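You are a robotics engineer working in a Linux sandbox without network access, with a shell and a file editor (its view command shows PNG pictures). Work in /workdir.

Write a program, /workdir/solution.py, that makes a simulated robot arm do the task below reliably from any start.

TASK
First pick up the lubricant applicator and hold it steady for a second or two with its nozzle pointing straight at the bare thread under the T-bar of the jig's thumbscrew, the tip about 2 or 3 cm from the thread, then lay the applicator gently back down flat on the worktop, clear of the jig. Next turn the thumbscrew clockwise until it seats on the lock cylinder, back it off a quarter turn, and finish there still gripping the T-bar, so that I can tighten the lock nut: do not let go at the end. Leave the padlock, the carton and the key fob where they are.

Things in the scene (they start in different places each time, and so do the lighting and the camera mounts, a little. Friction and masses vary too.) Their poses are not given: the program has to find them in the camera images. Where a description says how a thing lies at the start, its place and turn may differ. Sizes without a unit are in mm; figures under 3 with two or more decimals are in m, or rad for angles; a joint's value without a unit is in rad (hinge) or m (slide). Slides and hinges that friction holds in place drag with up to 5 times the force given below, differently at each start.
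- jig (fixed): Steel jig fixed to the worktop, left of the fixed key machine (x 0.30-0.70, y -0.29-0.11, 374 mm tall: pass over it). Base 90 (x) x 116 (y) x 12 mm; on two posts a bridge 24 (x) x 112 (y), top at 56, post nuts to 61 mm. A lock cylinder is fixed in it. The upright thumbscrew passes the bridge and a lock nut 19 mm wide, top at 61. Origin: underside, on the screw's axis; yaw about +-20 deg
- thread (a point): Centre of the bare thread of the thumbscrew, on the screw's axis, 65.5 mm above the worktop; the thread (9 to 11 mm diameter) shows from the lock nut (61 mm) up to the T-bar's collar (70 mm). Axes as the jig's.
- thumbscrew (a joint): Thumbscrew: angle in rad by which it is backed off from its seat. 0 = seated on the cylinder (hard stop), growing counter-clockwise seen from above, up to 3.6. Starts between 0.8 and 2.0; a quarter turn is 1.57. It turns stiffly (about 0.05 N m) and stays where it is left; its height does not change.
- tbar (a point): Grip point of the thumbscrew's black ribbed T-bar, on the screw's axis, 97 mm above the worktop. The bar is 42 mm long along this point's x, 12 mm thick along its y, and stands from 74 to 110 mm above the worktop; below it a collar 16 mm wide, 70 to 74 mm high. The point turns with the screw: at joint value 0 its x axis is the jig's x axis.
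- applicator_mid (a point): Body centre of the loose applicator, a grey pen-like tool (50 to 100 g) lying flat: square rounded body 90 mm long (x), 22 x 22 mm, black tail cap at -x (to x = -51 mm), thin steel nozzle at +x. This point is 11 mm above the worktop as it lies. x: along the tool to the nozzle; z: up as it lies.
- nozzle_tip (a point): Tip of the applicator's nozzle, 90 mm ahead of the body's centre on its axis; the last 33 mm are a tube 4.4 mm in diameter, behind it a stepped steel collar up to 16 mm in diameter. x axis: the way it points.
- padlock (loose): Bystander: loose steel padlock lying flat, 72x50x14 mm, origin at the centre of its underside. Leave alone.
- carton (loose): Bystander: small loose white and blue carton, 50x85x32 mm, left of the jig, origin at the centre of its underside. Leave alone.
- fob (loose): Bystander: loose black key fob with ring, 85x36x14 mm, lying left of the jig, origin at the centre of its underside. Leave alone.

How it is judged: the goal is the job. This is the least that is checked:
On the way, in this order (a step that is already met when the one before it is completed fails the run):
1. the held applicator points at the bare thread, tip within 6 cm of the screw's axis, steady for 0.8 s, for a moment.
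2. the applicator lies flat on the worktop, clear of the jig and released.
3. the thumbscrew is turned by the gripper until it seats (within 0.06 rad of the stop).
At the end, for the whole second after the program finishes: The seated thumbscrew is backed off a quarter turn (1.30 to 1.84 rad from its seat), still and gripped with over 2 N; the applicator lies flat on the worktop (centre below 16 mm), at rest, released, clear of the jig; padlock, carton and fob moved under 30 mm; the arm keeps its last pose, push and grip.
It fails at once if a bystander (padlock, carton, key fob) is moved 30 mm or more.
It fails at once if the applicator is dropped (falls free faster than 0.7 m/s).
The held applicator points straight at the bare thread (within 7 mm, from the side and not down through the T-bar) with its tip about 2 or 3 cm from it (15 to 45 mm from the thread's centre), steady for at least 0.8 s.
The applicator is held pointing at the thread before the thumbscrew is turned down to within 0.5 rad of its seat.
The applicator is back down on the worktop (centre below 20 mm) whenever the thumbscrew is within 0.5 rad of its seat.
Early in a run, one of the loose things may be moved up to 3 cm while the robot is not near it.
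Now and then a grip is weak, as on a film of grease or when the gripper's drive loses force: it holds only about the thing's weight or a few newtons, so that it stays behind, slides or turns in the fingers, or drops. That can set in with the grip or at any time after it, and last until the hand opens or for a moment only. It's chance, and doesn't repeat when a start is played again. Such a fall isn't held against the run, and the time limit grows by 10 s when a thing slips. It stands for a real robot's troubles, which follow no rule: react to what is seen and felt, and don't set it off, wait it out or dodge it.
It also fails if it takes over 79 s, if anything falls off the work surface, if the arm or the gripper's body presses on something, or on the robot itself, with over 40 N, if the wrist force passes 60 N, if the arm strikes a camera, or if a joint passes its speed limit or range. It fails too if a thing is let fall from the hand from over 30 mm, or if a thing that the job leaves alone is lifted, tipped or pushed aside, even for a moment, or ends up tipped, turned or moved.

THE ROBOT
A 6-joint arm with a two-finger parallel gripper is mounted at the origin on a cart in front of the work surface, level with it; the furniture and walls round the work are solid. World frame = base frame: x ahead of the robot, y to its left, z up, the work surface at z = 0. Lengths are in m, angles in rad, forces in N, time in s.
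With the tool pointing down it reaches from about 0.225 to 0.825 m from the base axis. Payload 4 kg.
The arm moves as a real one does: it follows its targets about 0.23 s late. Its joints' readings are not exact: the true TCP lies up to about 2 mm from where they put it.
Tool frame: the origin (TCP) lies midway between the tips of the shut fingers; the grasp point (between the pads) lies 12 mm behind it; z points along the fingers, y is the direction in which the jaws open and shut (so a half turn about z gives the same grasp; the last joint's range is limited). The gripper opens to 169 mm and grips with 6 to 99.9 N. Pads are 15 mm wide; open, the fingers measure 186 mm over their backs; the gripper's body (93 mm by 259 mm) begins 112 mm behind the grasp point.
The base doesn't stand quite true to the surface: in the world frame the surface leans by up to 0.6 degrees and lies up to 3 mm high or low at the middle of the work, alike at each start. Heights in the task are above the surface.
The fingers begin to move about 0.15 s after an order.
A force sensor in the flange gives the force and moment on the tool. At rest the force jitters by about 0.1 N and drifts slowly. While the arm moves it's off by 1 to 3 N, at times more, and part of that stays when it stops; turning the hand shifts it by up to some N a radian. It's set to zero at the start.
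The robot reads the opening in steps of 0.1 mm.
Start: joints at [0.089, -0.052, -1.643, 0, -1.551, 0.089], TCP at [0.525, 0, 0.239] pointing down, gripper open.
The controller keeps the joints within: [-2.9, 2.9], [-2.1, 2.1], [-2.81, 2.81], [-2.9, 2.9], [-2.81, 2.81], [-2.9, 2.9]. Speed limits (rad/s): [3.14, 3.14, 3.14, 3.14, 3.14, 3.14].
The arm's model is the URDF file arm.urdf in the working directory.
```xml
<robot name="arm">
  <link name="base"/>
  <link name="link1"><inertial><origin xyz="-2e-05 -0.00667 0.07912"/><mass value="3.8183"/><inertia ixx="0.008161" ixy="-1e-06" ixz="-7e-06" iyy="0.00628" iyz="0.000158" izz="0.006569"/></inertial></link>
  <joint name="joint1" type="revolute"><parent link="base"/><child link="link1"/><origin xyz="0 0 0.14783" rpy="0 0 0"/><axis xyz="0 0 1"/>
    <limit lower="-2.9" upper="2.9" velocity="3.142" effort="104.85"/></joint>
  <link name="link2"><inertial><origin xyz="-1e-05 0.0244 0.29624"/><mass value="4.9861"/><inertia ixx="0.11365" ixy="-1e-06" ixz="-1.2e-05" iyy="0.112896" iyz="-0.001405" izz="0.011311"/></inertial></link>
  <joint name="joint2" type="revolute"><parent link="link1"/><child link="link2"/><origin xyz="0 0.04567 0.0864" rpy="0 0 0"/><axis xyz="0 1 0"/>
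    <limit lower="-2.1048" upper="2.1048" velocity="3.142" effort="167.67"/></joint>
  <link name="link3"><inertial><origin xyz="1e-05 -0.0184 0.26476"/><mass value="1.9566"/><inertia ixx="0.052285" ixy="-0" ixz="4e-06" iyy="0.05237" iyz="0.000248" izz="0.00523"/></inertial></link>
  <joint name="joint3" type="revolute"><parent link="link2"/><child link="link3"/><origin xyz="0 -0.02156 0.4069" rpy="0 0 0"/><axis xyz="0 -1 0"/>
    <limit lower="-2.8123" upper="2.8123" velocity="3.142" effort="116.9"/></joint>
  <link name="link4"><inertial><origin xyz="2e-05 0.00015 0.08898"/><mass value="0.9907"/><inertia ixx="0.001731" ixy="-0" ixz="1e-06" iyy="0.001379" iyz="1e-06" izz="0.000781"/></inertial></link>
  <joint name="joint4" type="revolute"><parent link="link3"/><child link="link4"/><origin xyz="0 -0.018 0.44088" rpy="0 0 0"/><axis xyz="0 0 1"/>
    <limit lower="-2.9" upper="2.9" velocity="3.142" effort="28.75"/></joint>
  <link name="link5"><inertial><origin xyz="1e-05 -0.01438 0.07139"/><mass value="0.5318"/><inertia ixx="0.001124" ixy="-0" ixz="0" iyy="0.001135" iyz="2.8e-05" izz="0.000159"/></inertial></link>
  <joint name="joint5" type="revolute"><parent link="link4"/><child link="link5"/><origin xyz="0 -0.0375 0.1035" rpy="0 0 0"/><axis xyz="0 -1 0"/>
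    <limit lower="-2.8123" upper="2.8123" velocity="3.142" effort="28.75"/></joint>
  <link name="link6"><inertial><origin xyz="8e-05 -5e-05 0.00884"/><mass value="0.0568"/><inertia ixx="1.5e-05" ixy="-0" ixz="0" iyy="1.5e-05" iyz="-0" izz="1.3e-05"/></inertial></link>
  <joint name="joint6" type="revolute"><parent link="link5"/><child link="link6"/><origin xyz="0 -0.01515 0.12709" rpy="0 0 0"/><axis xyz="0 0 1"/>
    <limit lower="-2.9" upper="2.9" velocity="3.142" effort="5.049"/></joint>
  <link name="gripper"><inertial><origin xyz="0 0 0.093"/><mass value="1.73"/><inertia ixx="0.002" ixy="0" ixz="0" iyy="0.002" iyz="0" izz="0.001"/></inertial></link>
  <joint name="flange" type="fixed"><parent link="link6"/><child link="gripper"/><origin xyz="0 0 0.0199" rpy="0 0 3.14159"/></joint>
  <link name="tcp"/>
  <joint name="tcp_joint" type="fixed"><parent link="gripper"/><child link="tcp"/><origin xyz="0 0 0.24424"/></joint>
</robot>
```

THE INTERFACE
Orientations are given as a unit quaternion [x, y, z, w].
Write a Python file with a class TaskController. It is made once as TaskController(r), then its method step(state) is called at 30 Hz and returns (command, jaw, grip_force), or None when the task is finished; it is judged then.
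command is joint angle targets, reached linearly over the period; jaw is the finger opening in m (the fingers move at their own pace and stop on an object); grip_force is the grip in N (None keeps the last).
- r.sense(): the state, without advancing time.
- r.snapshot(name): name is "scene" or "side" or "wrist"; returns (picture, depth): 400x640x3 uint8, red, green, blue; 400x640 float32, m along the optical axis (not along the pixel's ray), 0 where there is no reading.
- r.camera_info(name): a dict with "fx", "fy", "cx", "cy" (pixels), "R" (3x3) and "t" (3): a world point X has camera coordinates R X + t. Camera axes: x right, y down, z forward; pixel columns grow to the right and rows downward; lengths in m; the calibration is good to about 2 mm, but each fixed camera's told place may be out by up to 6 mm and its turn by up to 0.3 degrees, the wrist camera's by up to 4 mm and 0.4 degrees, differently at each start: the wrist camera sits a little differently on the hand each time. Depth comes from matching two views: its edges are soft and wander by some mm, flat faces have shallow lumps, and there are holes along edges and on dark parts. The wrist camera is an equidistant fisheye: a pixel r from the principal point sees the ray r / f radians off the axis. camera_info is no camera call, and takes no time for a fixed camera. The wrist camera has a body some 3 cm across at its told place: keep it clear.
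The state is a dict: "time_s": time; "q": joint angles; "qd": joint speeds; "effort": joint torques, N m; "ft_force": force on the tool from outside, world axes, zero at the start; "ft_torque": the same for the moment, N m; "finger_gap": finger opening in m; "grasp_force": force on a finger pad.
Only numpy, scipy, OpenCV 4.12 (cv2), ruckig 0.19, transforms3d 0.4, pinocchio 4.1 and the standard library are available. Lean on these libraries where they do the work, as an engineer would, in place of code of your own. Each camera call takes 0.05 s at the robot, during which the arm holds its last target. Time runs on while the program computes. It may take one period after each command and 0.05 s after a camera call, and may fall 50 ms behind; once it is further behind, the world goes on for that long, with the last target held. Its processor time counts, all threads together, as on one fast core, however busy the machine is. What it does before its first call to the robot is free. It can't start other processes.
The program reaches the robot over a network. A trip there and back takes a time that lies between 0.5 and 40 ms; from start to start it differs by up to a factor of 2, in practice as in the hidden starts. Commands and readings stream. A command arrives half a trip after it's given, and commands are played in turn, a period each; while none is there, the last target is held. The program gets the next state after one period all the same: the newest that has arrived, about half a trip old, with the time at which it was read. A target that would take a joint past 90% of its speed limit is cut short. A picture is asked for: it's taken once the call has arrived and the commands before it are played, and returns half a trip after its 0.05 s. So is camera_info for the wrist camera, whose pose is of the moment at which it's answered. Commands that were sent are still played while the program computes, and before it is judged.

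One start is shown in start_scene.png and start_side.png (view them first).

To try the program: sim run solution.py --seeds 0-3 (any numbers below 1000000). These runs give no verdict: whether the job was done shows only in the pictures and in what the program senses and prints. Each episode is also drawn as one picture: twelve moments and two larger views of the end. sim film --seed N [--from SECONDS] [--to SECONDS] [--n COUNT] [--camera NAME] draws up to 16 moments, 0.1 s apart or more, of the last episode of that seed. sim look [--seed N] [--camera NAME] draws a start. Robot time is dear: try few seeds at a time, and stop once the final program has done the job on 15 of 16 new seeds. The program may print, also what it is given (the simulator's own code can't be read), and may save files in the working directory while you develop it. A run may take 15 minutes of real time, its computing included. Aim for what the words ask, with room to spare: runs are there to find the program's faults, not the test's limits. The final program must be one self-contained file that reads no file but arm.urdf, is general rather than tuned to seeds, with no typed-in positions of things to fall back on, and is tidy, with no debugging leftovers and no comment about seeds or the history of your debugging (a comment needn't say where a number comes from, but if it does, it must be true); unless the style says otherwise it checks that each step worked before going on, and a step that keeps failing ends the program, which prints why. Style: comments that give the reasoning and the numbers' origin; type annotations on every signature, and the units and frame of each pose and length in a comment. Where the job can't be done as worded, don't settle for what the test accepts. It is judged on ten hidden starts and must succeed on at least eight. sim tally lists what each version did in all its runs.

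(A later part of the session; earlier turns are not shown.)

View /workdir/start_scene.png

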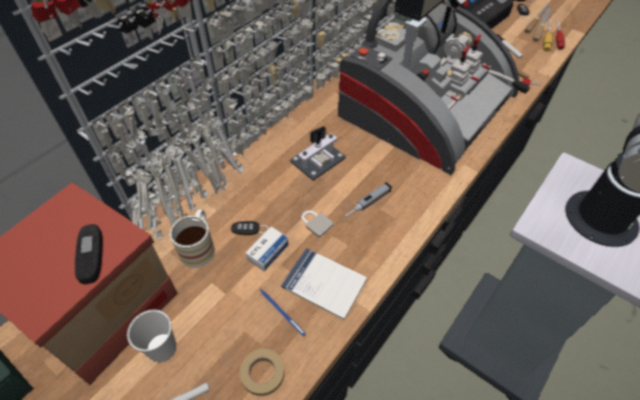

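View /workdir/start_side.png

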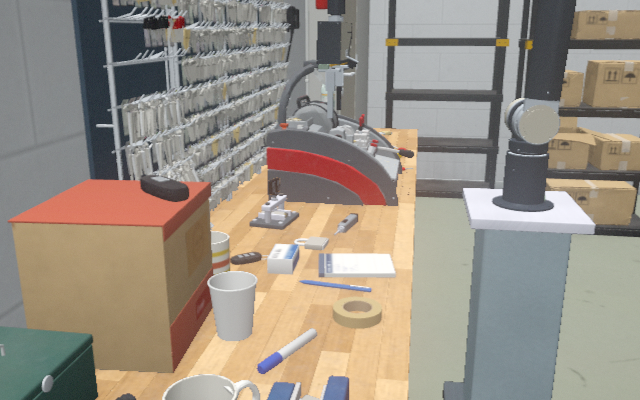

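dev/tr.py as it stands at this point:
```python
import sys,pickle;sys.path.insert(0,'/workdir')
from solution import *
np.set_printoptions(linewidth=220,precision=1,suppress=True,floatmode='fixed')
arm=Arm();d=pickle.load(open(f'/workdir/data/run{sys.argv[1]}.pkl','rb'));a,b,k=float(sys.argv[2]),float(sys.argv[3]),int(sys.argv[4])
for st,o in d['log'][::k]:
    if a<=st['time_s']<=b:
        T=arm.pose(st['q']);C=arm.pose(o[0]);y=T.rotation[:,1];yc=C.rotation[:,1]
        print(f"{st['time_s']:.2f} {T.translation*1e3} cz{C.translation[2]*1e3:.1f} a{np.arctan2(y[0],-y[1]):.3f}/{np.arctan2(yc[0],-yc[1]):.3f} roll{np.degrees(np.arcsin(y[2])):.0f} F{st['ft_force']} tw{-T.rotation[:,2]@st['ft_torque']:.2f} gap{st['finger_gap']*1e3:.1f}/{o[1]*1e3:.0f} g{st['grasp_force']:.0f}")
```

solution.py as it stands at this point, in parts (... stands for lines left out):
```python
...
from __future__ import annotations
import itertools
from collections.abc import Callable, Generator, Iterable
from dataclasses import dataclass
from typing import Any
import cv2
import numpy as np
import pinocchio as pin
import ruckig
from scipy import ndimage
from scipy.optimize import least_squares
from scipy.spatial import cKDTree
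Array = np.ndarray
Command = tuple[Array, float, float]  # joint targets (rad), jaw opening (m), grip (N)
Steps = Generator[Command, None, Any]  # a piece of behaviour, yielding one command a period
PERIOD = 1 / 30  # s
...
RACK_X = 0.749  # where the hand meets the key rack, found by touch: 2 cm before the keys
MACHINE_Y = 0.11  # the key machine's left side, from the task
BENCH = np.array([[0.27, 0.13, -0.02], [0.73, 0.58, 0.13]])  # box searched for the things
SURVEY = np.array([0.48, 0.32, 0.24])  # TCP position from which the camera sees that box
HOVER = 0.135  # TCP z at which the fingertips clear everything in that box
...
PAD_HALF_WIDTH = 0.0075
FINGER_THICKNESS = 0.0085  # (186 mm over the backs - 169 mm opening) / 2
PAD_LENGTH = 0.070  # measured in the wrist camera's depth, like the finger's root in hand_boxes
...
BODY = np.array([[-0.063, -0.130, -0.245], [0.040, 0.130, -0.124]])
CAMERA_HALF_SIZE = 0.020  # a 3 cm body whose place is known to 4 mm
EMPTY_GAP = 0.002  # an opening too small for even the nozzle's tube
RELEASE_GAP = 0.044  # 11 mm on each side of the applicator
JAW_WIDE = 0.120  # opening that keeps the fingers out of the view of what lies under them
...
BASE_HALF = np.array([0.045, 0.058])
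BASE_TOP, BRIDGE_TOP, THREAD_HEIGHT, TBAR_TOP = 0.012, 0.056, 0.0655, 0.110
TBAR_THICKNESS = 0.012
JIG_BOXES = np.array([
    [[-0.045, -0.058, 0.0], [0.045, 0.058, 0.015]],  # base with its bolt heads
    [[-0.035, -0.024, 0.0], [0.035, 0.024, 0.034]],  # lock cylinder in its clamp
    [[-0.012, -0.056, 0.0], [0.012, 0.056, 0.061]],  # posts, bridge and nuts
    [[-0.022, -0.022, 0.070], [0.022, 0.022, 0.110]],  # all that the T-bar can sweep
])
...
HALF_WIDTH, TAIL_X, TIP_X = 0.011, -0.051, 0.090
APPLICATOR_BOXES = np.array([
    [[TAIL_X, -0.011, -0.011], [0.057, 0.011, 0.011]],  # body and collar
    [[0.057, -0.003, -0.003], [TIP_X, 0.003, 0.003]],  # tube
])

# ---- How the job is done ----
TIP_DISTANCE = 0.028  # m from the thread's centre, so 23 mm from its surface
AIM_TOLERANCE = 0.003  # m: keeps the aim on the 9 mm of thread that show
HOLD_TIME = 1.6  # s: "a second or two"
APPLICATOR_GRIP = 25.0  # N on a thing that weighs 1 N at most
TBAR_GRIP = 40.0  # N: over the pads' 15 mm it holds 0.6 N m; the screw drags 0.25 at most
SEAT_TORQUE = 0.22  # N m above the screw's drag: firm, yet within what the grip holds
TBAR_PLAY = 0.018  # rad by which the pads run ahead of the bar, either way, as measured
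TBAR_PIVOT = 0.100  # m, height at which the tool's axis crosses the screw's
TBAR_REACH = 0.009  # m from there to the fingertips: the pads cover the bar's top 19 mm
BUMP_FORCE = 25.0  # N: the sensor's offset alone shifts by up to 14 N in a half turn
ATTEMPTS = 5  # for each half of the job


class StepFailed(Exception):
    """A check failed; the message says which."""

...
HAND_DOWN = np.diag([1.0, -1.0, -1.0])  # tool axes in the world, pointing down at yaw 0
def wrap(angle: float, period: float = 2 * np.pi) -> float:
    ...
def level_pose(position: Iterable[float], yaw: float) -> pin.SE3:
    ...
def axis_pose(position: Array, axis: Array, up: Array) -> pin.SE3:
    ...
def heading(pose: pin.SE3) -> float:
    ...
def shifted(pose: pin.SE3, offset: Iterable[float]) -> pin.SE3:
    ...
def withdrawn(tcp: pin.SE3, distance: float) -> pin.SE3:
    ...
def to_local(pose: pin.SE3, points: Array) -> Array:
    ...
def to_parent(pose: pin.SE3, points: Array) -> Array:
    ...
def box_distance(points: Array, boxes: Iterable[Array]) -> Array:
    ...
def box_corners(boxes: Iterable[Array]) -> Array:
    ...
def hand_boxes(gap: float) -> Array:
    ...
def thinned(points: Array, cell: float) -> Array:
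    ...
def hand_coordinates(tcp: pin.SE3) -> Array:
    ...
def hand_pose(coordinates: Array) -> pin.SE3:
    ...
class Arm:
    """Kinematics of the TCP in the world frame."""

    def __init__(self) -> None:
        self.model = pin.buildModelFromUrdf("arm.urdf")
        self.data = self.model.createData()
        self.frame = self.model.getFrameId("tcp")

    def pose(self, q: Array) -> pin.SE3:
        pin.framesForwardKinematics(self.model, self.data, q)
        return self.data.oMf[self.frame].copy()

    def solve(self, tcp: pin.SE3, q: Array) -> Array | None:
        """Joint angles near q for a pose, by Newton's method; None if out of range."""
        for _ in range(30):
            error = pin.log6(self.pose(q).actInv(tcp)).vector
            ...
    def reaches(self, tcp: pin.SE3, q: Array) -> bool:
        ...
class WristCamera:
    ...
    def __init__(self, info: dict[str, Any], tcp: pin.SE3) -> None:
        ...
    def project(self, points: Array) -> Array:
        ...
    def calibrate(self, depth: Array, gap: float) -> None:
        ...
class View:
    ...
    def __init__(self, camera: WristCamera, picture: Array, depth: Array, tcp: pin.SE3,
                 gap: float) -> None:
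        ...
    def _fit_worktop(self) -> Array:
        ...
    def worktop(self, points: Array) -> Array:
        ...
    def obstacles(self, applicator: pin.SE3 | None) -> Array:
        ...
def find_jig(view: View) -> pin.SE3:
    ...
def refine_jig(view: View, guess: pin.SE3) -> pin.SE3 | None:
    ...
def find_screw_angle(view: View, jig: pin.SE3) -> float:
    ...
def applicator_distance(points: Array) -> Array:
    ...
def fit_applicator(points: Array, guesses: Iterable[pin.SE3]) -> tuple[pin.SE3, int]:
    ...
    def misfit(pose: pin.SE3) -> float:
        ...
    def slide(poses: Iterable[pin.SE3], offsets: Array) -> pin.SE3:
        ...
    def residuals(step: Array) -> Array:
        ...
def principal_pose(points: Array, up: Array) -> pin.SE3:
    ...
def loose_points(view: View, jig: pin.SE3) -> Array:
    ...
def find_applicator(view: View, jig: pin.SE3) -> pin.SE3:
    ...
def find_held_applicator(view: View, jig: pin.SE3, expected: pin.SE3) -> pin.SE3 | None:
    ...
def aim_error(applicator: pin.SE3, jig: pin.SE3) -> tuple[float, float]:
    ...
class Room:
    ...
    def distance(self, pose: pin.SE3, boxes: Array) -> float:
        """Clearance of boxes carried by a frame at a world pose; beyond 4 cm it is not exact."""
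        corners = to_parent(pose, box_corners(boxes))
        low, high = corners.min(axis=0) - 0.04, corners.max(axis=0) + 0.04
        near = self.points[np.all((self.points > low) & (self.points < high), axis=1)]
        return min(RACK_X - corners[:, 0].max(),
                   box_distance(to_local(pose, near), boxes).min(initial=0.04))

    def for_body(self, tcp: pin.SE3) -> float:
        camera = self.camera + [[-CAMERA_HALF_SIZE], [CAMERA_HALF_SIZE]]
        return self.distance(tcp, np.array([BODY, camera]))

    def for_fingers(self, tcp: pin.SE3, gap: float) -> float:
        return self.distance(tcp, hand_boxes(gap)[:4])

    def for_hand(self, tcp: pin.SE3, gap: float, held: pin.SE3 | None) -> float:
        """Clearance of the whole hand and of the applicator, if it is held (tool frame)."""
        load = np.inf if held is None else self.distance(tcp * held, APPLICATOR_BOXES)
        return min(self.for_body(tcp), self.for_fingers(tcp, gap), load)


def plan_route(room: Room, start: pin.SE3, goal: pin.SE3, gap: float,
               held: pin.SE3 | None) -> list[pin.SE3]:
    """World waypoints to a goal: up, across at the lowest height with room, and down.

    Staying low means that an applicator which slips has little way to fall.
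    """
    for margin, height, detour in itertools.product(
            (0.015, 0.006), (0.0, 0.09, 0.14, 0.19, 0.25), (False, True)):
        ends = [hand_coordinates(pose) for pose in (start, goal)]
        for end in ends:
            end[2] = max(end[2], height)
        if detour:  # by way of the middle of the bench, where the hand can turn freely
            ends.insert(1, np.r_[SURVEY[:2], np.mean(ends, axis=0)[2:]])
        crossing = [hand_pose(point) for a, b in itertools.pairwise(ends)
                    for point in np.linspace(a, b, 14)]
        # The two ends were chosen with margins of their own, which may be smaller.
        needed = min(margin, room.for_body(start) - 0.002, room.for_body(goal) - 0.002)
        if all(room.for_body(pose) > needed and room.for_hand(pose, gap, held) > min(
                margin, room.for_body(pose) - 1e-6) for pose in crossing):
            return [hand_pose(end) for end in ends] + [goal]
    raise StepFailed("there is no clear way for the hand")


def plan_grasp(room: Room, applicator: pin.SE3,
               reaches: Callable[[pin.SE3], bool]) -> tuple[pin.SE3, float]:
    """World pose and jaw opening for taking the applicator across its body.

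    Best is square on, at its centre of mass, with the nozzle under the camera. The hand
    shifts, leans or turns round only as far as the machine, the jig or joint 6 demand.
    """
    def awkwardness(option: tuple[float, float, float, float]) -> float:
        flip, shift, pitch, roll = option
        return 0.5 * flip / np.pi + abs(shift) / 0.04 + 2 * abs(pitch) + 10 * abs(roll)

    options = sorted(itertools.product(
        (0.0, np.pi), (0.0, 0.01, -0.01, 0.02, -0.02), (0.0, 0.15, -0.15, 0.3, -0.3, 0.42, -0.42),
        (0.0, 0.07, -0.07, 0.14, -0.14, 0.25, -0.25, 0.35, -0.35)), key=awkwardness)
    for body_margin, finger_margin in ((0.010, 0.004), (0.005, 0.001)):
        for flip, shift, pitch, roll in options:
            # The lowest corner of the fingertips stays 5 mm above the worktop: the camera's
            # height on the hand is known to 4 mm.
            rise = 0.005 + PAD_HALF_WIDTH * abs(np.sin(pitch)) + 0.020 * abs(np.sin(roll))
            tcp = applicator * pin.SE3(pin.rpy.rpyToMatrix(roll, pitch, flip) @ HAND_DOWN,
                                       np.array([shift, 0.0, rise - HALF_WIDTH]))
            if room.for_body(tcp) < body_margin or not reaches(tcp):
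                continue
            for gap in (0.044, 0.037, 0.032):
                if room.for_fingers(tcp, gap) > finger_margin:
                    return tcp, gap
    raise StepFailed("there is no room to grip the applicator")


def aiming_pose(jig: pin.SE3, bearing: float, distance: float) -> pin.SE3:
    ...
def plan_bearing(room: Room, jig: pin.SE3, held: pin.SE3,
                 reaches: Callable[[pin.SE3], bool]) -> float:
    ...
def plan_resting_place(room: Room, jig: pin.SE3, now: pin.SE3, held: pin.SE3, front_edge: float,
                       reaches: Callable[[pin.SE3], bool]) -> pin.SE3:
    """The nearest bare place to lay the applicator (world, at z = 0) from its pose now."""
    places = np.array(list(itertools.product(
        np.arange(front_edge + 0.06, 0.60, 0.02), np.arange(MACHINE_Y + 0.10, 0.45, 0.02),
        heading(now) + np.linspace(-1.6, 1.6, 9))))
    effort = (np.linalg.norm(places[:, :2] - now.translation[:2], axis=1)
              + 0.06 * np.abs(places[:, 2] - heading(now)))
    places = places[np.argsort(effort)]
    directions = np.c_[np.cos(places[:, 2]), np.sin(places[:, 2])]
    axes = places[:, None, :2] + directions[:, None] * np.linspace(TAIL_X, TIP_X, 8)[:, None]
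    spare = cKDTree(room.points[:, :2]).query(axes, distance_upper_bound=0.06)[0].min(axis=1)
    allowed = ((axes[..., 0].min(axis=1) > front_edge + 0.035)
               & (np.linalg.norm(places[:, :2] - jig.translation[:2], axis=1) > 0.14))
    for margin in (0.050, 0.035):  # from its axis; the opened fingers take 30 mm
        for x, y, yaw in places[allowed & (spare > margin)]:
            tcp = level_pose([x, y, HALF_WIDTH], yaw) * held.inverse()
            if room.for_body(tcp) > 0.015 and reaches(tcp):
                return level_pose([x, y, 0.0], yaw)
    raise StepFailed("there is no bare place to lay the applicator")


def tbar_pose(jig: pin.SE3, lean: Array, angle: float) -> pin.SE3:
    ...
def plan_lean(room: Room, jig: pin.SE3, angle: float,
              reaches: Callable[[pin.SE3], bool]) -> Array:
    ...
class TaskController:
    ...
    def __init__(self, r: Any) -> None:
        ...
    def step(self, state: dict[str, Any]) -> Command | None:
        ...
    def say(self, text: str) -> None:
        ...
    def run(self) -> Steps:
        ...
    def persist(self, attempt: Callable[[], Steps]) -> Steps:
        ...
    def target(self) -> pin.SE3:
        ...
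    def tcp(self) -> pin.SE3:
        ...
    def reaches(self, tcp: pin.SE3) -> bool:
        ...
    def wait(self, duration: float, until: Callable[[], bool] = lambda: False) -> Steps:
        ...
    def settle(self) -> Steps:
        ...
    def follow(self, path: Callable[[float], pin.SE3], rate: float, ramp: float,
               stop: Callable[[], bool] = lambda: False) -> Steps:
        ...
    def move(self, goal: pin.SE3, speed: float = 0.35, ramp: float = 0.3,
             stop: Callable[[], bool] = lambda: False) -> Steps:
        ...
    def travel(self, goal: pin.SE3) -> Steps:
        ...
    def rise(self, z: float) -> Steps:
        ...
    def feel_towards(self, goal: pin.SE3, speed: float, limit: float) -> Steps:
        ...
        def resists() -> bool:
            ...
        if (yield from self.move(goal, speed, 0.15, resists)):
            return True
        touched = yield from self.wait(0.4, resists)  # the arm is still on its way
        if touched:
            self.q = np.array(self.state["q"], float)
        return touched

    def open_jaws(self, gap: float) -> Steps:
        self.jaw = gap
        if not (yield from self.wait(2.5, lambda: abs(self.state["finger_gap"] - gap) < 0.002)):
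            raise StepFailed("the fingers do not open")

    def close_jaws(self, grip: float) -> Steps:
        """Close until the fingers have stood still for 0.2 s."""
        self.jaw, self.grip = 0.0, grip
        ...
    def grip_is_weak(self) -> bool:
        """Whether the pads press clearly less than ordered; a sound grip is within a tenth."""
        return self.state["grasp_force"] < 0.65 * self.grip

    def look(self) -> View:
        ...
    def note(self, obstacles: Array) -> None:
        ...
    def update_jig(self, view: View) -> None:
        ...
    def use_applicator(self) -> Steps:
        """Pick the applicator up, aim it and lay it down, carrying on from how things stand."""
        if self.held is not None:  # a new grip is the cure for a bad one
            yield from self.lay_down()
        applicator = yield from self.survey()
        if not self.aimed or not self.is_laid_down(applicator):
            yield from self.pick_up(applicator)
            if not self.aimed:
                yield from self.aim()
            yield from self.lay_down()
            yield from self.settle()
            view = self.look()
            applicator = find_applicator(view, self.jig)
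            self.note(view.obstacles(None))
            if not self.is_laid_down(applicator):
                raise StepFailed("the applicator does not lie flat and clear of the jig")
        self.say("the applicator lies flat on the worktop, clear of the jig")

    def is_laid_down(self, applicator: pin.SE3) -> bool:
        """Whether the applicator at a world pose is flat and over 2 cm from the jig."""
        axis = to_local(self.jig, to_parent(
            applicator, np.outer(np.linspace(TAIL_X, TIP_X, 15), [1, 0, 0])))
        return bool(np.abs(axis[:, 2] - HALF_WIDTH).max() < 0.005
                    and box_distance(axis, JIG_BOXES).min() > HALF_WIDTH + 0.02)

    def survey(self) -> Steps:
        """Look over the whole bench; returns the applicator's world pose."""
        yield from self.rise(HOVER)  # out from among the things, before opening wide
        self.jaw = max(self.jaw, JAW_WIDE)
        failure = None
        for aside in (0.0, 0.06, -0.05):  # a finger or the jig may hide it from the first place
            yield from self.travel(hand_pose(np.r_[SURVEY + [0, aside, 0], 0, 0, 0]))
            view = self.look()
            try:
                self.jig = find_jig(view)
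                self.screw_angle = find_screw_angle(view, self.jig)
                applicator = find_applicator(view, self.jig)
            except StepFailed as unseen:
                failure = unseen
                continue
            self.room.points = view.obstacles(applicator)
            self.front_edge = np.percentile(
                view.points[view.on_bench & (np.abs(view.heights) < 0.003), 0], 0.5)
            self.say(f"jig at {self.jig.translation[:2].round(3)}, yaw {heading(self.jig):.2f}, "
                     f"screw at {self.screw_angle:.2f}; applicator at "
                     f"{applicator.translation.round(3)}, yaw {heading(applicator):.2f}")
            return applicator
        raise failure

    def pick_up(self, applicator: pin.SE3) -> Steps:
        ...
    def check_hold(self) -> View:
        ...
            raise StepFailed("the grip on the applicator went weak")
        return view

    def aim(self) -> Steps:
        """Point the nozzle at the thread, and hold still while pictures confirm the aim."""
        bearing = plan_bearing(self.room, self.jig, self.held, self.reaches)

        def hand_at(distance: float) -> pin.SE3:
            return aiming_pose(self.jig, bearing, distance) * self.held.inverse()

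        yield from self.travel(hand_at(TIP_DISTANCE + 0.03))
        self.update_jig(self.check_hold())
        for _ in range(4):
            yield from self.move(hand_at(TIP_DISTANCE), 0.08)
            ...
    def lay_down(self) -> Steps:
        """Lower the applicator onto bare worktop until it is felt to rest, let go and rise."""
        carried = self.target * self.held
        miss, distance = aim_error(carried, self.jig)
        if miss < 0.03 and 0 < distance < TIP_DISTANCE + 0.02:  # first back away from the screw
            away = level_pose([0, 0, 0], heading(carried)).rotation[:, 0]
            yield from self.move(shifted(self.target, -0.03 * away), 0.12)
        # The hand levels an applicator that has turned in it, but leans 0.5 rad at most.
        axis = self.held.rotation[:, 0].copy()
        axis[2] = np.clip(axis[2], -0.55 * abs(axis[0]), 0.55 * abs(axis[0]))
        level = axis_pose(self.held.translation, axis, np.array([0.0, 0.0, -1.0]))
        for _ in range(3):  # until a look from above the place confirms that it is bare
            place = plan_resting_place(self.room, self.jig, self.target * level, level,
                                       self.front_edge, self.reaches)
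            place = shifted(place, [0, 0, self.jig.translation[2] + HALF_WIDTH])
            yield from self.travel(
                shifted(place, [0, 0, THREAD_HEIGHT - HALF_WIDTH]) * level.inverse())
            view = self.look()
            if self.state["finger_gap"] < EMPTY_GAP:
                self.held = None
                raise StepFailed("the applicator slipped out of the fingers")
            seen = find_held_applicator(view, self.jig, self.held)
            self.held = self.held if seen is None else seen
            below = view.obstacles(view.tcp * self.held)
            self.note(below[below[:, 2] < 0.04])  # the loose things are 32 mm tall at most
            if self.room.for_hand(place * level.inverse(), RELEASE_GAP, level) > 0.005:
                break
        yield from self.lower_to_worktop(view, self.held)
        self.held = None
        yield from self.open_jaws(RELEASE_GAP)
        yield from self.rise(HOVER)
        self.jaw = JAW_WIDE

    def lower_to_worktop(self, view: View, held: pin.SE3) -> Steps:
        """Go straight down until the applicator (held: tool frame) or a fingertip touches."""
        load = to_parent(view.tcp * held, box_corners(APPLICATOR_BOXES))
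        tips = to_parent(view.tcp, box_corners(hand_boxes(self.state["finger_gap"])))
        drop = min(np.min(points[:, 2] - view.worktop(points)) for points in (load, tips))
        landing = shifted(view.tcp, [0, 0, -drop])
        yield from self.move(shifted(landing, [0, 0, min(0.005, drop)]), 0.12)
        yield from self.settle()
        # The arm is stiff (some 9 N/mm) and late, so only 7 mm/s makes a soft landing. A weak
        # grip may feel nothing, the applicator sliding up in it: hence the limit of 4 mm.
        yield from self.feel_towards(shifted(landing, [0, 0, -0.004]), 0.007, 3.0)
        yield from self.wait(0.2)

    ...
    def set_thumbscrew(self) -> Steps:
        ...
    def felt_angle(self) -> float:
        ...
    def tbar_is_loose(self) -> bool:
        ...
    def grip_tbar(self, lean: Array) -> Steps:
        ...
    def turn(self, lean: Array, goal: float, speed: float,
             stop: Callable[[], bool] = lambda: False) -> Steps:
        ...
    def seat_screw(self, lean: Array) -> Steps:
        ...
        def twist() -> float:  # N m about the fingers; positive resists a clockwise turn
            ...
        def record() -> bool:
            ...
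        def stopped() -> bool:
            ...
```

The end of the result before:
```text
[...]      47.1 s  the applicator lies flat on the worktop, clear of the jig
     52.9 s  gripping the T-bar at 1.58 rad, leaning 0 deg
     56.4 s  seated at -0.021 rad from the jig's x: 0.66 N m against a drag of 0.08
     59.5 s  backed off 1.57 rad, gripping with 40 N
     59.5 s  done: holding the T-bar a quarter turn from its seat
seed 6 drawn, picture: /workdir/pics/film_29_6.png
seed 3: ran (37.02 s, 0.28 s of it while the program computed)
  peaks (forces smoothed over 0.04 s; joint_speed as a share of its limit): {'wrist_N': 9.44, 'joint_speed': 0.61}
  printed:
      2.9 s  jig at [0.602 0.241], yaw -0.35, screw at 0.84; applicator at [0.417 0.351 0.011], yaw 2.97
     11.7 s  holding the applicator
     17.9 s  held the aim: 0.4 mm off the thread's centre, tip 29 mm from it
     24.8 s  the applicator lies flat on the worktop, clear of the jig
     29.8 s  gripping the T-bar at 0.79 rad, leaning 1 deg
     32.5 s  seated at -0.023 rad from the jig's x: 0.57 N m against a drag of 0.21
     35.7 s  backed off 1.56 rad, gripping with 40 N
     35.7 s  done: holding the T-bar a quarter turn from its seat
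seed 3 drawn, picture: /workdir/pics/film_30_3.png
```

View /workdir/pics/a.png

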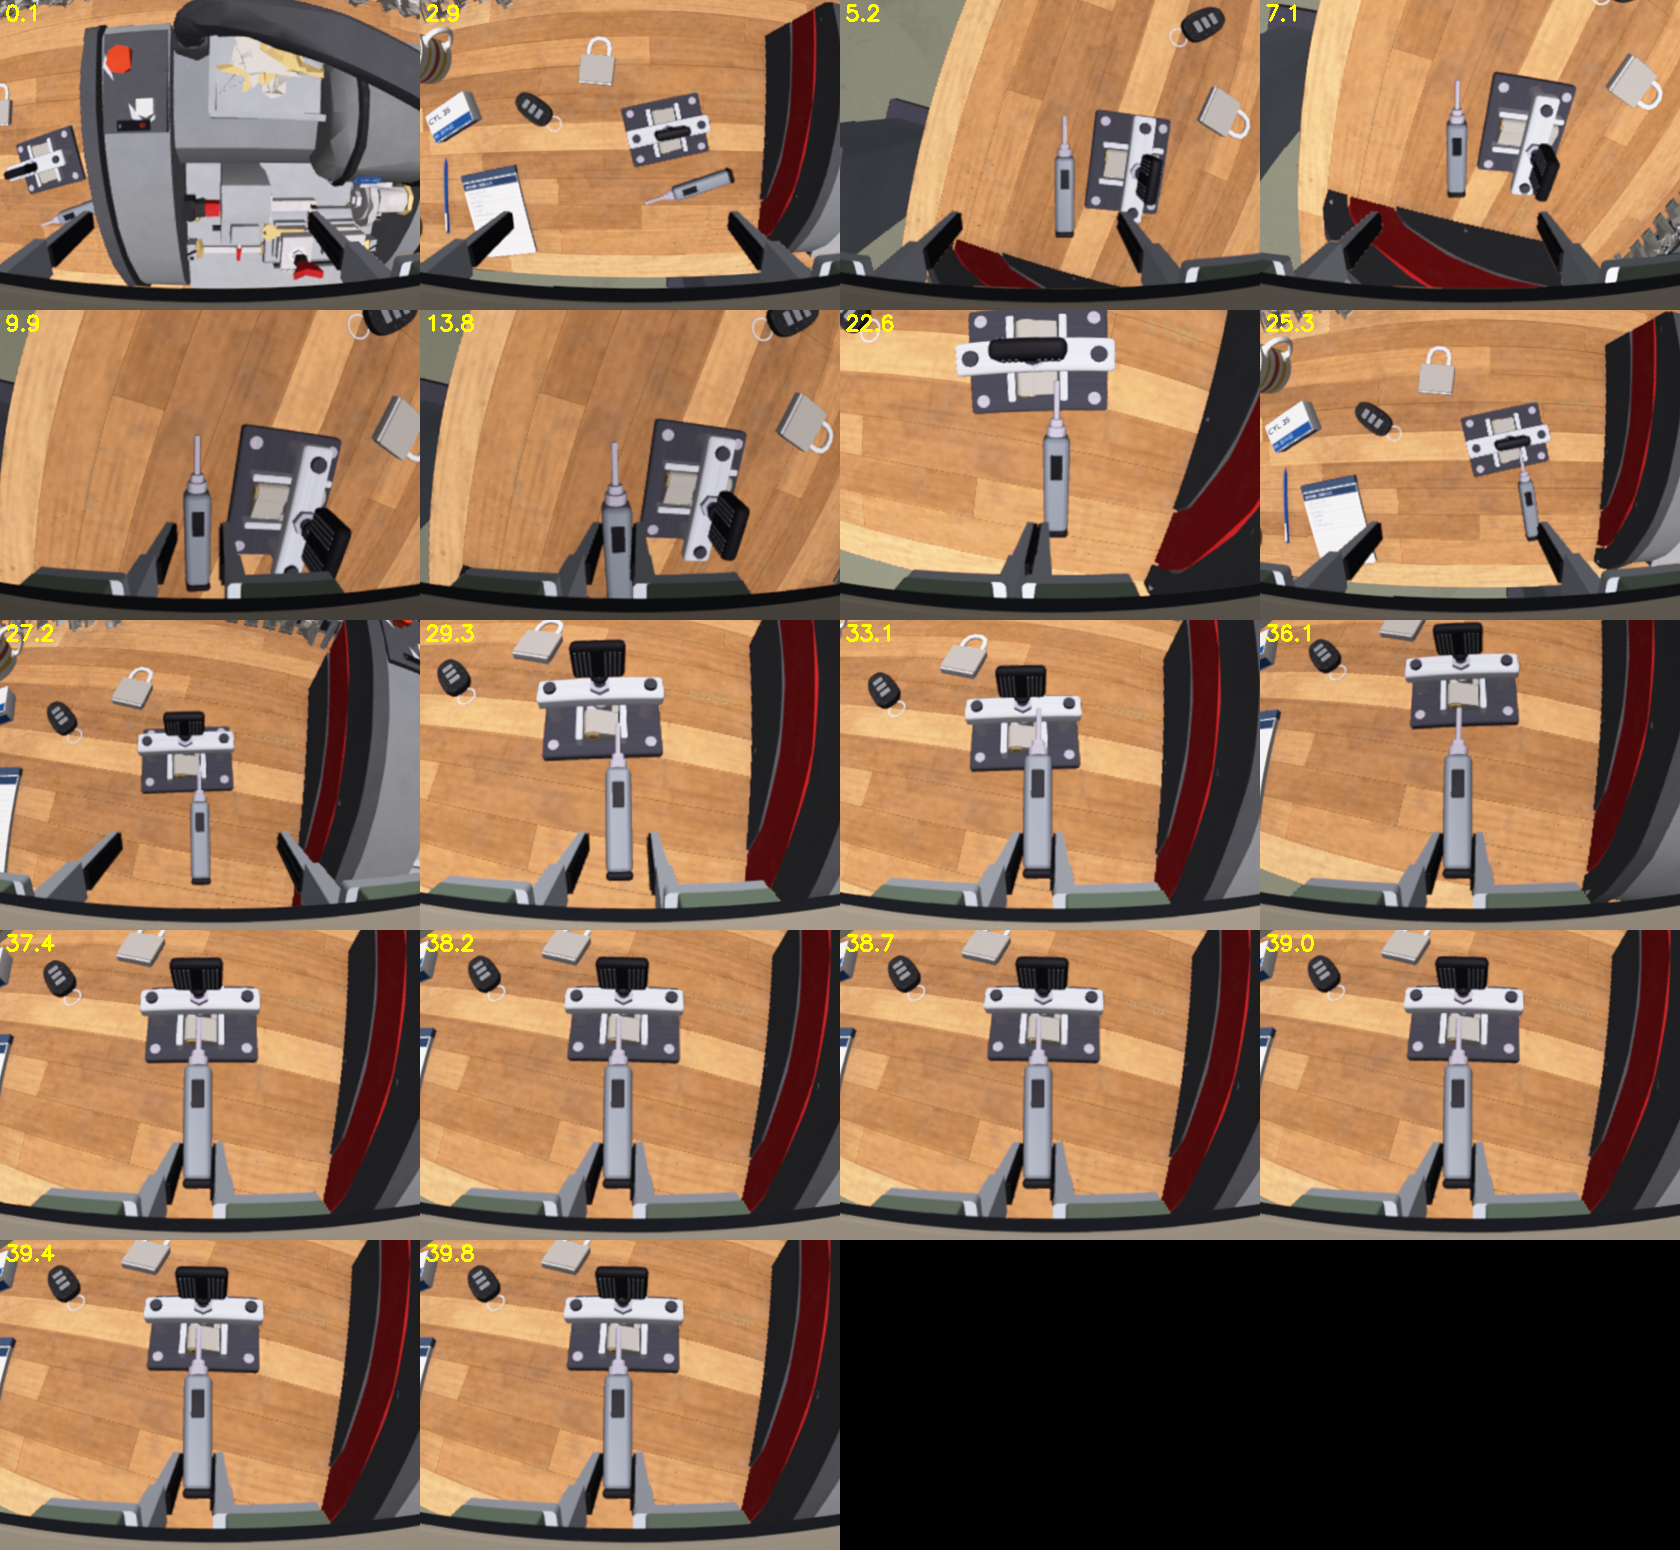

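```bash
cd /workdir; python3 dev/tr.py 0 9.3 10.6 3;echo; python3 dev/tr.py 0 46.9 48.3 2; echo;python3 dev/tr.py 3 21.3 23.8 3; grep -n "" solution.py | awk 'length>106' | head
```

```text
9.31 [382.4 232.0   6.3] cz5.4 a-0.146/-0.146 roll0 F[ 0.6 -0.5  0.4] tw-0.00 gap44.0/44 g0
9.41 [382.5 232.1   5.8] cz5.4 a-0.146/-0.146 roll0 F[0.7 0.1 0.5] tw-0.00 gap44.0/44 g0
9.51 [382.5 232.1   5.6] cz5.4 a-0.146/-0.146 roll-0 F[ 0.9  0.0 -0.1] tw-0.01 gap44.0/44 g0
9.61 [382.5 232.1   5.5] cz5.4 a-0.146/-0.146 roll-0 F[ 1.0 -0.3  0.2] tw-0.00 gap44.0/0 g0
9.71 [382.5 232.1   5.5] cz5.4 a-0.146/-0.146 roll-0 F[ 0.8 -0.3 -0.0] tw-0.01 gap44.0/0 g0
9.81 [382.5 232.1   5.4] cz5.4 a-0.146/-0.146 roll-0 F[ 0.7 -0.6  0.2] tw-0.01 gap28.3/0 g0
9.91 [382.6 232.0   5.4] cz5.4 a-0.146/-0.146 roll-0 F[ 0.6 -0.6  0.3] tw-0.02 gap21.8/0 g25
10.01 [382.6 232.0   5.4] cz5.4 a-0.146/-0.146 roll-0 F[ 0.8 -0.5  0.5] tw-0.01 gap21.8/0 g25
10.11 [382.6 232.0   5.4] cz5.4 a-0.147/-0.146 roll-0 F[0.5 0.1 0.9] tw-0.01 gap22.0/0 g4
10.21 [382.6 232.0   5.4] cz5.4 a-0.147/-0.146 roll-0 F[0.8 0.1 0.6] tw-0.00 gap22.0/44 g3
10.31 [382.6 232.0   5.4] cz5.4 a-0.147/-0.146 roll-0 F[ 0.8 -0.3  0.5] tw-0.01 gap22.0/44 g3
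10.41 [382.6 232.0   5.4] cz5.4 a-0.147/-0.146 roll-0 F[ 0.6 -0.2  0.5] tw-0.01 gap37.0/44 g0
10.51 [382.6 231.9   5.4] cz5.7 a-0.147/-0.146 roll-0 F[ 1.0 -0.0  0.5] tw-0.01 gap43.2/44 g0

46.92 [661.7 252.8  91.2] cz90.2 a-0.004/-0.067 roll5 F[-4.0 -0.7 12.3] tw0.14 gap12.6/0 g39
46.99 [661.7 252.8  91.2] cz90.2 a-0.019/-0.081 roll5 F[-4.2 -1.2 12.7] tw0.16 gap12.4/0 g39
47.06 [661.7 252.8  91.2] cz90.2 a-0.033/-0.096 roll4 F[-3.9 -1.0 11.5] tw0.17 gap12.4/0 g39
47.12 [661.7 252.8  91.2] cz90.2 a-0.048/-0.111 roll4 F[-4.0 -0.2 12.3] tw0.15 gap12.3/0 g39
47.19 [661.7 252.9  91.2] cz90.2 a-0.063/-0.125 roll3 F[-2.6 -0.3 10.7] tw0.14 gap12.3/0 g39
47.26 [661.7 252.9  91.2] cz90.2 a-0.077/-0.140 roll3 F[-2.7 -0.7 11.4] tw0.16 gap12.2/0 g39
47.33 [661.7 252.9  91.1] cz90.2 a-0.092/-0.155 roll3 F[-2.6 -0.8 10.8] tw0.16 gap12.2/0 g39
47.39 [661.7 252.9  91.2] cz90.2 a-0.106/-0.169 roll2 F[-1.4 -0.8  9.4] tw0.15 gap12.1/0 g39
47.46 [661.6 252.9  91.1] cz90.2 a-0.121/-0.184 roll2 F[-1.3 -0.9  8.8] tw0.18 gap12.1/0 g39
47.52 [661.7 252.9  91.0] cz90.2 a-0.136/-0.199 roll2 F[ 0.3 -0.9  6.3] tw0.17 gap12.0/0 g39
47.59 [661.7 252.9  91.1] cz90.2 a-0.150/-0.213 roll1 F[-1.2 -1.0  7.8] tw0.16 gap12.0/0 g40
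47.66 [661.6 252.9  91.0] cz90.2 a-0.164/-0.228 roll1 F[-0.1 -1.6  5.7] tw0.30 gap12.0/0 g40
47.73 [661.6 252.9  91.0] cz91.0 a-0.177/-0.171 roll1 F[-0.1 -1.1  5.4] tw0.55 gap12.0/0 g40
47.79 [661.6 252.9  91.0] cz91.0 a-0.188/-0.171 roll0 F[ 0.3 -1.6  4.9] tw0.67 gap12.1/0 g40
47.86 [661.6 252.9  91.0] cz91.0 a-0.187/-0.171 roll0 F[ 0.8 -1.4  5.0] tw0.66 gap12.1/0 g40
47.92 [661.6 252.9  91.0] cz90.2 a-0.182/-0.169 roll1 F[ 1.3 -1.2  4.2] tw0.56 gap12.0/0 g40
47.99 [661.6 252.9  91.0] cz90.2 a-0.178/-0.158 roll1 F[ 1.3 -0.9  4.2] tw0.49 gap12.0/0 g40
48.06 [661.6 252.9  91.0] cz90.2 a-0.174/-0.132 roll1 F[ 1.3 -1.2  4.2] tw0.41 gap12.0/0 g39
48.12 [661.6 252.9  91.0] cz90.2 a-0.170/-0.091 roll1 F[ 0.3 -1.2  3.9] tw0.31 gap12.0/0 g39
48.19 [661.6 252.9  91.0] cz90.2 a-0.161/-0.036 roll1 F[ 0.6 -1.0  4.7] tw0.10 gap12.0/0 g39
48.26 [661.7 252.9  91.0] cz90.2 a-0.150/0.029 roll1 F[-0.7 -0.8  6.9] tw-0.17 gap11.8/0 g40

21.31 [435.0 330.0  10.4] cz9.3 a-0.371/-0.371 roll-0 F[ 0.4 -0.7 -1.3] tw-0.00 gap21.8/0 g24
21.41 [435.0 330.0  10.1] cz8.6 a-0.371/-0.371 roll-0 F[ 0.6 -1.0 -1.5] tw-0.00 gap21.8/0 g24
21.51 [434.9 329.9   9.7] cz7.9 a-0.371/-0.371 roll-0 F[ 0.5 -0.6 -1.2] tw-0.01 gap21.8/0 g24
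21.61 [434.9 329.9   9.1] cz7.2 a-0.371/-0.371 roll-0 F[-0.1 -1.1 -1.5] tw-0.01 gap21.8/0 g24
21.71 [434.9 329.9   8.4] cz6.5 a-0.371/-0.371 roll-0 F[ 0.6 -0.8 -1.2] tw-0.00 gap21.8/0 g24
21.81 [434.9 329.9   7.8] cz5.8 a-0.371/-0.371 roll-0 F[ 0.6 -0.7 -0.7] tw-0.00 gap21.8/0 g24
21.91 [434.9 329.9   7.0] cz5.1 a-0.371/-0.371 roll-0 F[ 0.6 -0.3 -1.3] tw-0.00 gap21.8/0 g24
22.01 [434.9 329.9   6.4] cz4.4 a-0.371/-0.371 roll-0 F[ 0.5 -0.5 -1.3] tw-0.00 gap21.8/0 g24
22.11 [434.9 329.9   5.7] cz3.7 a-0.371/-0.371 roll-0 F[ 0.7 -1.0 -1.7] tw-0.01 gap21.8/0 g24
22.21 [434.9 329.9   5.0] cz3.0 a-0.371/-0.371 roll-0 F[ 0.0 -1.4  1.0] tw0.00 gap21.8/0 g24
22.31 [435.1 330.0   4.8] cz5.0 a-0.371/-0.371 roll-0 F[-0.1 -0.9  2.1] tw-0.00 gap21.8/0 g24
22.41 [435.2 330.0   4.5] cz5.0 a-0.371/-0.371 roll-0 F[-0.1 -1.0  1.7] tw0.00 gap21.8/0 g24
22.51 [435.1 330.0   4.4] cz5.0 a-0.371/-0.371 roll-0 F[-0.2 -0.9  1.6] tw0.01 gap21.8/44 g24
22.61 [435.1 330.0   4.5] cz5.0 a-0.371/-0.371 roll-0 F[-0.0 -1.2  1.4] tw-0.00 gap21.8/44 g24
22.71 [435.1 330.1   4.4] cz5.0 a-0.371/-0.371 roll-0 F[ 0.3 -0.4  0.4] tw-0.00 gap35.4/44 g0
22.81 [435.1 330.1   4.4] cz5.1 a-0.371/-0.371 roll-0 F[ 0.4 -0.4 -0.3] tw-0.00 gap42.9/44 g0
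22.91 [435.0 329.9   4.4] cz7.0 a-0.371/-0.371 roll-0 F[ 0.6 -0.3  0.0] tw0.00 gap43.9/44 g0
23.01 [434.8 329.7   4.4] cz11.7 a-0.371/-0.371 roll0 F[ 1.2 -0.8 -0.2] tw0.01 gap44.0/44 g0
23.11 [434.1 329.2   4.7] cz16.7 a-0.371/-0.371 roll0 F[ 0.3 -0.4 -0.9] tw-0.01 gap44.0/44 g0
23.21 [433.3 328.4   6.8] cz21.6 a-0.371/-0.371 roll0 F[ 0.8 -0.4 -0.8] tw0.00 gap44.0/44 g0
23.31 [433.5 328.6  11.5] cz24.7 a-0.371/-0.371 roll0 F[ 1.7 -1.0 -1.0] tw0.00 gap44.0/44 g0
23.41 [434.2 329.3  16.8] cz25.0 a-0.371/-0.371 roll0 F[ 0.4 -1.2 -1.5] tw-0.01 gap44.0/44 g0
23.51 [434.7 329.7  21.0] cz27.0 a-0.370/-0.371 roll0 F[-0.2 -0.7 -1.0] tw-0.01 gap44.0/44 g0
23.61 [434.8 329.8  23.4] cz37.8 a-0.370/-0.371 roll-0 F[ 0.7 -0.9 -1.3] tw-0.00 gap44.0/44 g0
23.71 [434.6 329.6  25.8] cz58.4 a-0.370/-0.371 roll0 F[ 0.0 -0.7 -1.6] tw0.00 gap44.0/44 g0
```

```bash
cd /workdir; python3 - <<'E'
s=open('solution.py').read()
def rep(a,b):
    global s
    assert s.count(a)==1,(s.count(a),a)
    s=s.replace(a,b)
rep(s[s.index("    def for_body("):s.index("def plan_route(")],'''    def for_body(self, tcp: pin.SE3) -> float:
        """Clearance of the hand's body and camera at a world pose."""
        camera = self.camera + [[-CAMERA_HALF_SIZE], [CAMERA_HALF_SIZE]]
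        return self.distance(tcp, np.array([BODY, camera]))

    def for_fingers(self, tcp: pin.SE3, gap: float, held: pin.SE3 | None = None) -> float:
        """Clearance of the fingers at a world pose, and of the applicator if held (tool frame)."""
        load = np.inf if held is None else self.distance(tcp * held, APPLICATOR_BOXES)
        return min(self.distance(tcp, hand_boxes(gap)[:4]), load)


''')
rep('''        if all(room.for_body(pose) > needed and room.for_hand(pose, gap, held) > min(
                margin, room.for_body(pose) - 1e-6) for pose in crossing):''','''        if all(room.for_body(pose) > needed and room.for_fingers(pose, gap, held) > margin
               for pose in crossing):''')
rep("self.room.for_hand(place","self.room.for_fingers(place")
rep('''        """Whether the applicator at a world pose is flat and over 2 cm from the jig."""''','''        """Whether the applicator at a world pose is flat, and leaves the jig 2 cm all round."""''')
rep('''                    and box_distance(axis, JIG_BOXES).min() > HALF_WIDTH + 0.02)''','''                    and box_distance(axis, JIG_BOXES).min() > HALF_WIDTH + 0.02
                    and np.linalg.norm(applicator.translation - self.jig.translation)
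                    > RESTING_DISTANCE - 0.01)''')
rep("axis=1) > 0.14))","axis=1) > RESTING_DISTANCE))")
rep("APPLICATOR_GRIP = 25.0","RESTING_DISTANCE = 0.14  # m from the screw to the laid-down applicator's centre: out of the way\nAPPLICATOR_GRIP = 25.0")
rep("BUMP_FORCE = 25.0  # N: the sensor's offset alone shifts by up to 14 N in a half turn","BUMP_FORCE = 30.0  # N of change in one move; turning a leaning hand on the bar makes up to 20")
rep("The arm is stiff (some 9 N/mm) and late, so only 7 mm/s makes a soft landing. A weak\n        # grip may feel nothing, the applicator sliding up in it: hence the limit of 4 mm.","The arm is stiff and late, so it takes a creep of 7 mm/s to land softly. A weak grip\n        # may feel nothing, the applicator sliding up in it: hence the limit of 4 mm.")
rep("a sound grip is within a tenth.","a sound grip is a tenth short at most.")
rep('''        view = self.look()
        points = to_local(applicator, view''','''        # A last look. From here it fills well over 1000 pixels, most of which must fit its pose.
        view = self.look()
        points = to_local(applicator, view''')
rep('''    def pose(self, q: Array) -> pin.SE3:
''','''    def pose(self, q: Array) -> pin.SE3:
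        """World pose of the TCP at joint angles q."""
''')
rep('''    def open_jaws(self, gap: float) -> Steps:
''','''    def open_jaws(self, gap: float) -> Steps:
        """Bring the fingers to an opening (m) and wait until they are there."""
''')
rep('''        def hand_at(distance: float) -> pin.SE3:
''','''        def hand_at(distance: float) -> pin.SE3:  # world; the tip that far from the thread
''')
rep('''    def awkwardness(option''','''    # An option is (turn about z, shift along x in m, pitch, roll) in the applicator's frame.
    # Roll costs most, as only it takes the pads off the body's flat sides.
    def awkwardness(option''')
rep('''    places = np.array(list(itertools.product(''','''    places = np.array(list(itertools.product(  # world x, y and yaw''')
rep('''    """The nearest bare place to lay the applicator (world, at z = 0) from its pose now."""''','''    """The bare place for the applicator (world, at z = 0) nearest to its world pose now.

    held is its pose in the tool frame; front_edge is the world x at which the worktop begins.
    """''')
rep('''    """World waypoints to a goal: up, across at the lowest height with room, and down.

    Staying low means that an applicator which slips has little way to fall.''','''    """World waypoints to a goal: up, across at the lowest height with room, and down.

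    Staying low means that an applicator (held: tool frame) which slips has little way to fall.''')
open('solution.py','w').write(s)
E
awk 'length>100{print FILENAME": "FNR}' solution.py; python3 -m pyflakes solution.py 2>/dev/null; wc -l solution.py; sim run solution.py --seeds 100-107
```

```text
solution.py: 827
1123 solution.py
seed 100: ran (37.19 s, 0.56 s of it while the program computed)
  peaks (forces smoothed over 0.04 s; joint_speed as a share of its limit): {'wrist_N': 10.34, 'joint_speed': 0.57}
  printed:
      2.9 s  jig at [0.627 0.216], yaw -0.66, screw at 2.02; applicator at [0.413 0.311 0.01 ], yaw -1.77
     11.9 s  holding the applicator
     16.8 s  held the aim: 0.7 mm off the thread's centre, tip 28 mm from it
     23.6 s  the applicator lies flat on the worktop, clear of the jig
     28.8 s  gripping the T-bar at 1.98 rad, leaning 14 deg
     32.7 s  seated at -0.028 rad from the jig's x: 0.48 N m against a drag of 0.16
     35.9 s  backed off 1.56 rad, gripping with 43 N
     35.9 s  done: holding the T-bar a quarter turn from its seat
seed 101: ran (35.58 s, 0.59 s of it while the program computed)
  peaks (forces smoothed over 0.04 s; joint_speed as a share of its limit): {'wrist_N': 8.45, 'joint_speed': 0.62}
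  printed:
      2.9 s  jig at [0.602 0.222], yaw -0.35, screw at 1.44; applicator at [0.451 0.325 0.01 ], yaw -0.50
     11.2 s  holding the applicator
     15.6 s  held the aim: 1.6 mm off the thread's centre, tip 28 mm from it
     22.5 s  the applicator lies flat on the worktop, clear of the jig
     27.8 s  gripping the T-bar at 1.41 rad, leaning 3 deg
     31.1 s  seated at -0.025 rad from the jig's x: 0.49 N m against a drag of 0.20
     34.3 s  backed off 1.56 rad, gripping with 40 N
     34.3 s  done: holding the T-bar a quarter turn from its seat
seed 102: ran (37.7 s, 0.57 s of it while the program computed)
  peaks (forces smoothed over 0.04 s; joint_speed as a share of its limit): {'wrist_N': 9.06, 'joint_speed': 0.56}
  printed:
      2.9 s  jig at [0.508 0.39 ], yaw -0.19, screw at 1.89; applicator at [0.416 0.303 0.005], yaw 3.12
     11.7 s  holding the applicator
     17.5 s  held the aim: 0.3 mm off the thread's centre, tip 28 mm from it
     24.4 s  the applicator lies flat on the worktop, clear of the jig
     29.4 s  gripping the T-bar at 1.90 rad, leaning 0 deg
     33.2 s  seated at -0.018 rad from the jig's x: 0.64 N m against a drag of 0.24
     36.4 s  backed off 1.56 rad, gripping with 40 N
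     36.4 s  done: holding the T-bar a quarter turn from its seat
seed 103: ran (34.56 s, 0.56 s of it while the program computed)
  peaks (forces smoothed over 0.04 s; joint_speed as a share of its limit): {'wrist_N': 9.02, 'joint_speed': 0.5}
  printed:
      2.9 s  jig at [0.514 0.351], yaw 0.42, screw at 1.03; applicator at [0.344 0.227 0.01 ], yaw 1.09
     10.7 s  holding the applicator
     15.4 s  held the aim: 0.3 mm off the thread's centre, tip 28 mm from it
     22.5 s  the applicator lies flat on the worktop, clear of the jig
     27.1 s  gripping the T-bar at 1.03 rad, leaning 0 deg
     30.0 s  seated at -0.023 rad from the jig's x: 0.72 N m against a drag of 0.31
     33.2 s  backed off 1.57 rad, gripping with 40 N
     33.2 s  done: holding the T-bar a quarter turn from its seat
seed 104: ran (47.76 s, 1.01 s of it while the program computed)
  peaks (forces smoothed over 0.04 s; joint_speed as a share of its limit): {'wrist_N': 8.31, 'joint_speed': 0.62}
  printed:
      2.9 s  jig at [0.606 0.376], yaw -0.30, screw at 1.87; applicator at [0.384 0.239 0.01 ], yaw 0.36
     10.9 s  trying again: the fingers got no firm hold of the applicator
     14.0 s  jig at [0.606 0.376], yaw -0.30, screw at 1.87; applicator at [0.362 0.225 0.01 ], yaw 0.36
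     21.8 s  holding the applicator
     27.4 s  held the aim: 1.4 mm off the thread's centre, tip 28 mm from it
     34.4 s  the applicator lies flat on the worktop, clear of the jig
     39.5 s  gripping the T-bar at 1.86 rad, leaning 3 deg
     43.2 s  seated at -0.019 rad from the jig's x: 0.46 N m against a drag of 0.08
     46.4 s  backed off 1.56 rad, gripping with 41 N
     46.4 s  done: holding the T-bar a quarter turn from its seat
seed 105: ran (35.85 s, 0.7 s of it while the program computed)
  peaks (forces smoothed over 0.04 s; joint_speed as a share of its limit): {'wrist_N': 10.65, 'joint_speed': 0.55}
  printed:
      2.9 s  jig at [0.619 0.333], yaw 0.08, screw at 1.67; applicator at [0.459 0.281 0.01 ], yaw -0.82
     10.6 s  holding the applicator
     15.4 s  held the aim: 0.2 mm off the thread's centre, tip 28 mm from it
     22.3 s  the applicator lies flat on the worktop, clear of the jig
     27.6 s  gripping the T-bar at 1.69 rad, leaning 11 deg
     31.3 s  seated at -0.051 rad from the jig's x: 0.60 N m against a drag of 0.33
     34.5 s  backed off 1.56 rad, gripping with 42 N
     34.5 s  done: holding the T-bar a quarter turn from its seat
seed 106: ran (35.71 s, 0.68 s of it while the program computed)
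  peaks (forces smoothed over 0.04 s; joint_speed as a share of its limit): {'wrist_N': 8.06, 'joint_speed': 0.6}
  printed:
      2.9 s  jig at [0.6   0.284], yaw -0.17, screw at 0.84; applicator at [0.512 0.22  0.01 ], yaw 1.91
     10.9 s  holding the applicator
     16.5 s  held the aim: 0.4 mm off the thread's centre, tip 29 mm from it
     23.4 s  the applicator lies flat on the worktop, clear of the jig
     28.4 s  gripping the T-bar at 0.86 rad, leaning 0 deg
     31.1 s  seated at -0.021 rad from the jig's x: 0.81 N m against a drag of 0.10
     34.4 s  backed off 1.57 rad, gripping with 40 N
     34.4 s  done: holding the T-bar a quarter turn from its seat
seed 107: ran (35.95 s, 0.82 s of it while the program computed)
  peaks (forces smoothed over 0.04 s; joint_speed as a share of its limit): {'wrist_N': 12.51, 'joint_speed': 0.59}
  printed:
      2.9 s  jig at [0.619 0.271], yaw 0.34, screw at 1.42; applicator at [0.461 0.274 0.007], yaw -0.29
     11.7 s  holding the applicator
     16.1 s  held the aim: 0.7 mm off the thread's centre, tip 28 mm from it
     23.0 s  the applicator lies flat on the worktop, clear of the jig
     28.1 s  gripping the T-bar at 1.38 rad, leaning 13 deg
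     31.4 s  seated at -0.040 rad from the jig's x: 0.56 N m against a drag of 0.23
     34.6 s  backed off 1.56 rad, gripping with 40 N
     34.6 s  done: holding the T-bar a quarter turn from its seat
seed 100 drawn, picture: /workdir/pics/film_38_100.png
seed 101 drawn, picture: /workdir/pics/film_38_101.png
seed 102 drawn, picture: /workdir/pics/film_38_102.png
seed 103 drawn, picture: /workdir/pics/film_38_103.png
seed 104 drawn, picture: /workdir/pics/film_38_104.png
seed 105 drawn, picture: /workdir/pics/film_38_105.png
seed 106 drawn, picture: /workdir/pics/film_38_106.png
seed 107 drawn, picture: /workdir/pics/film_38_107.png
8 run
```

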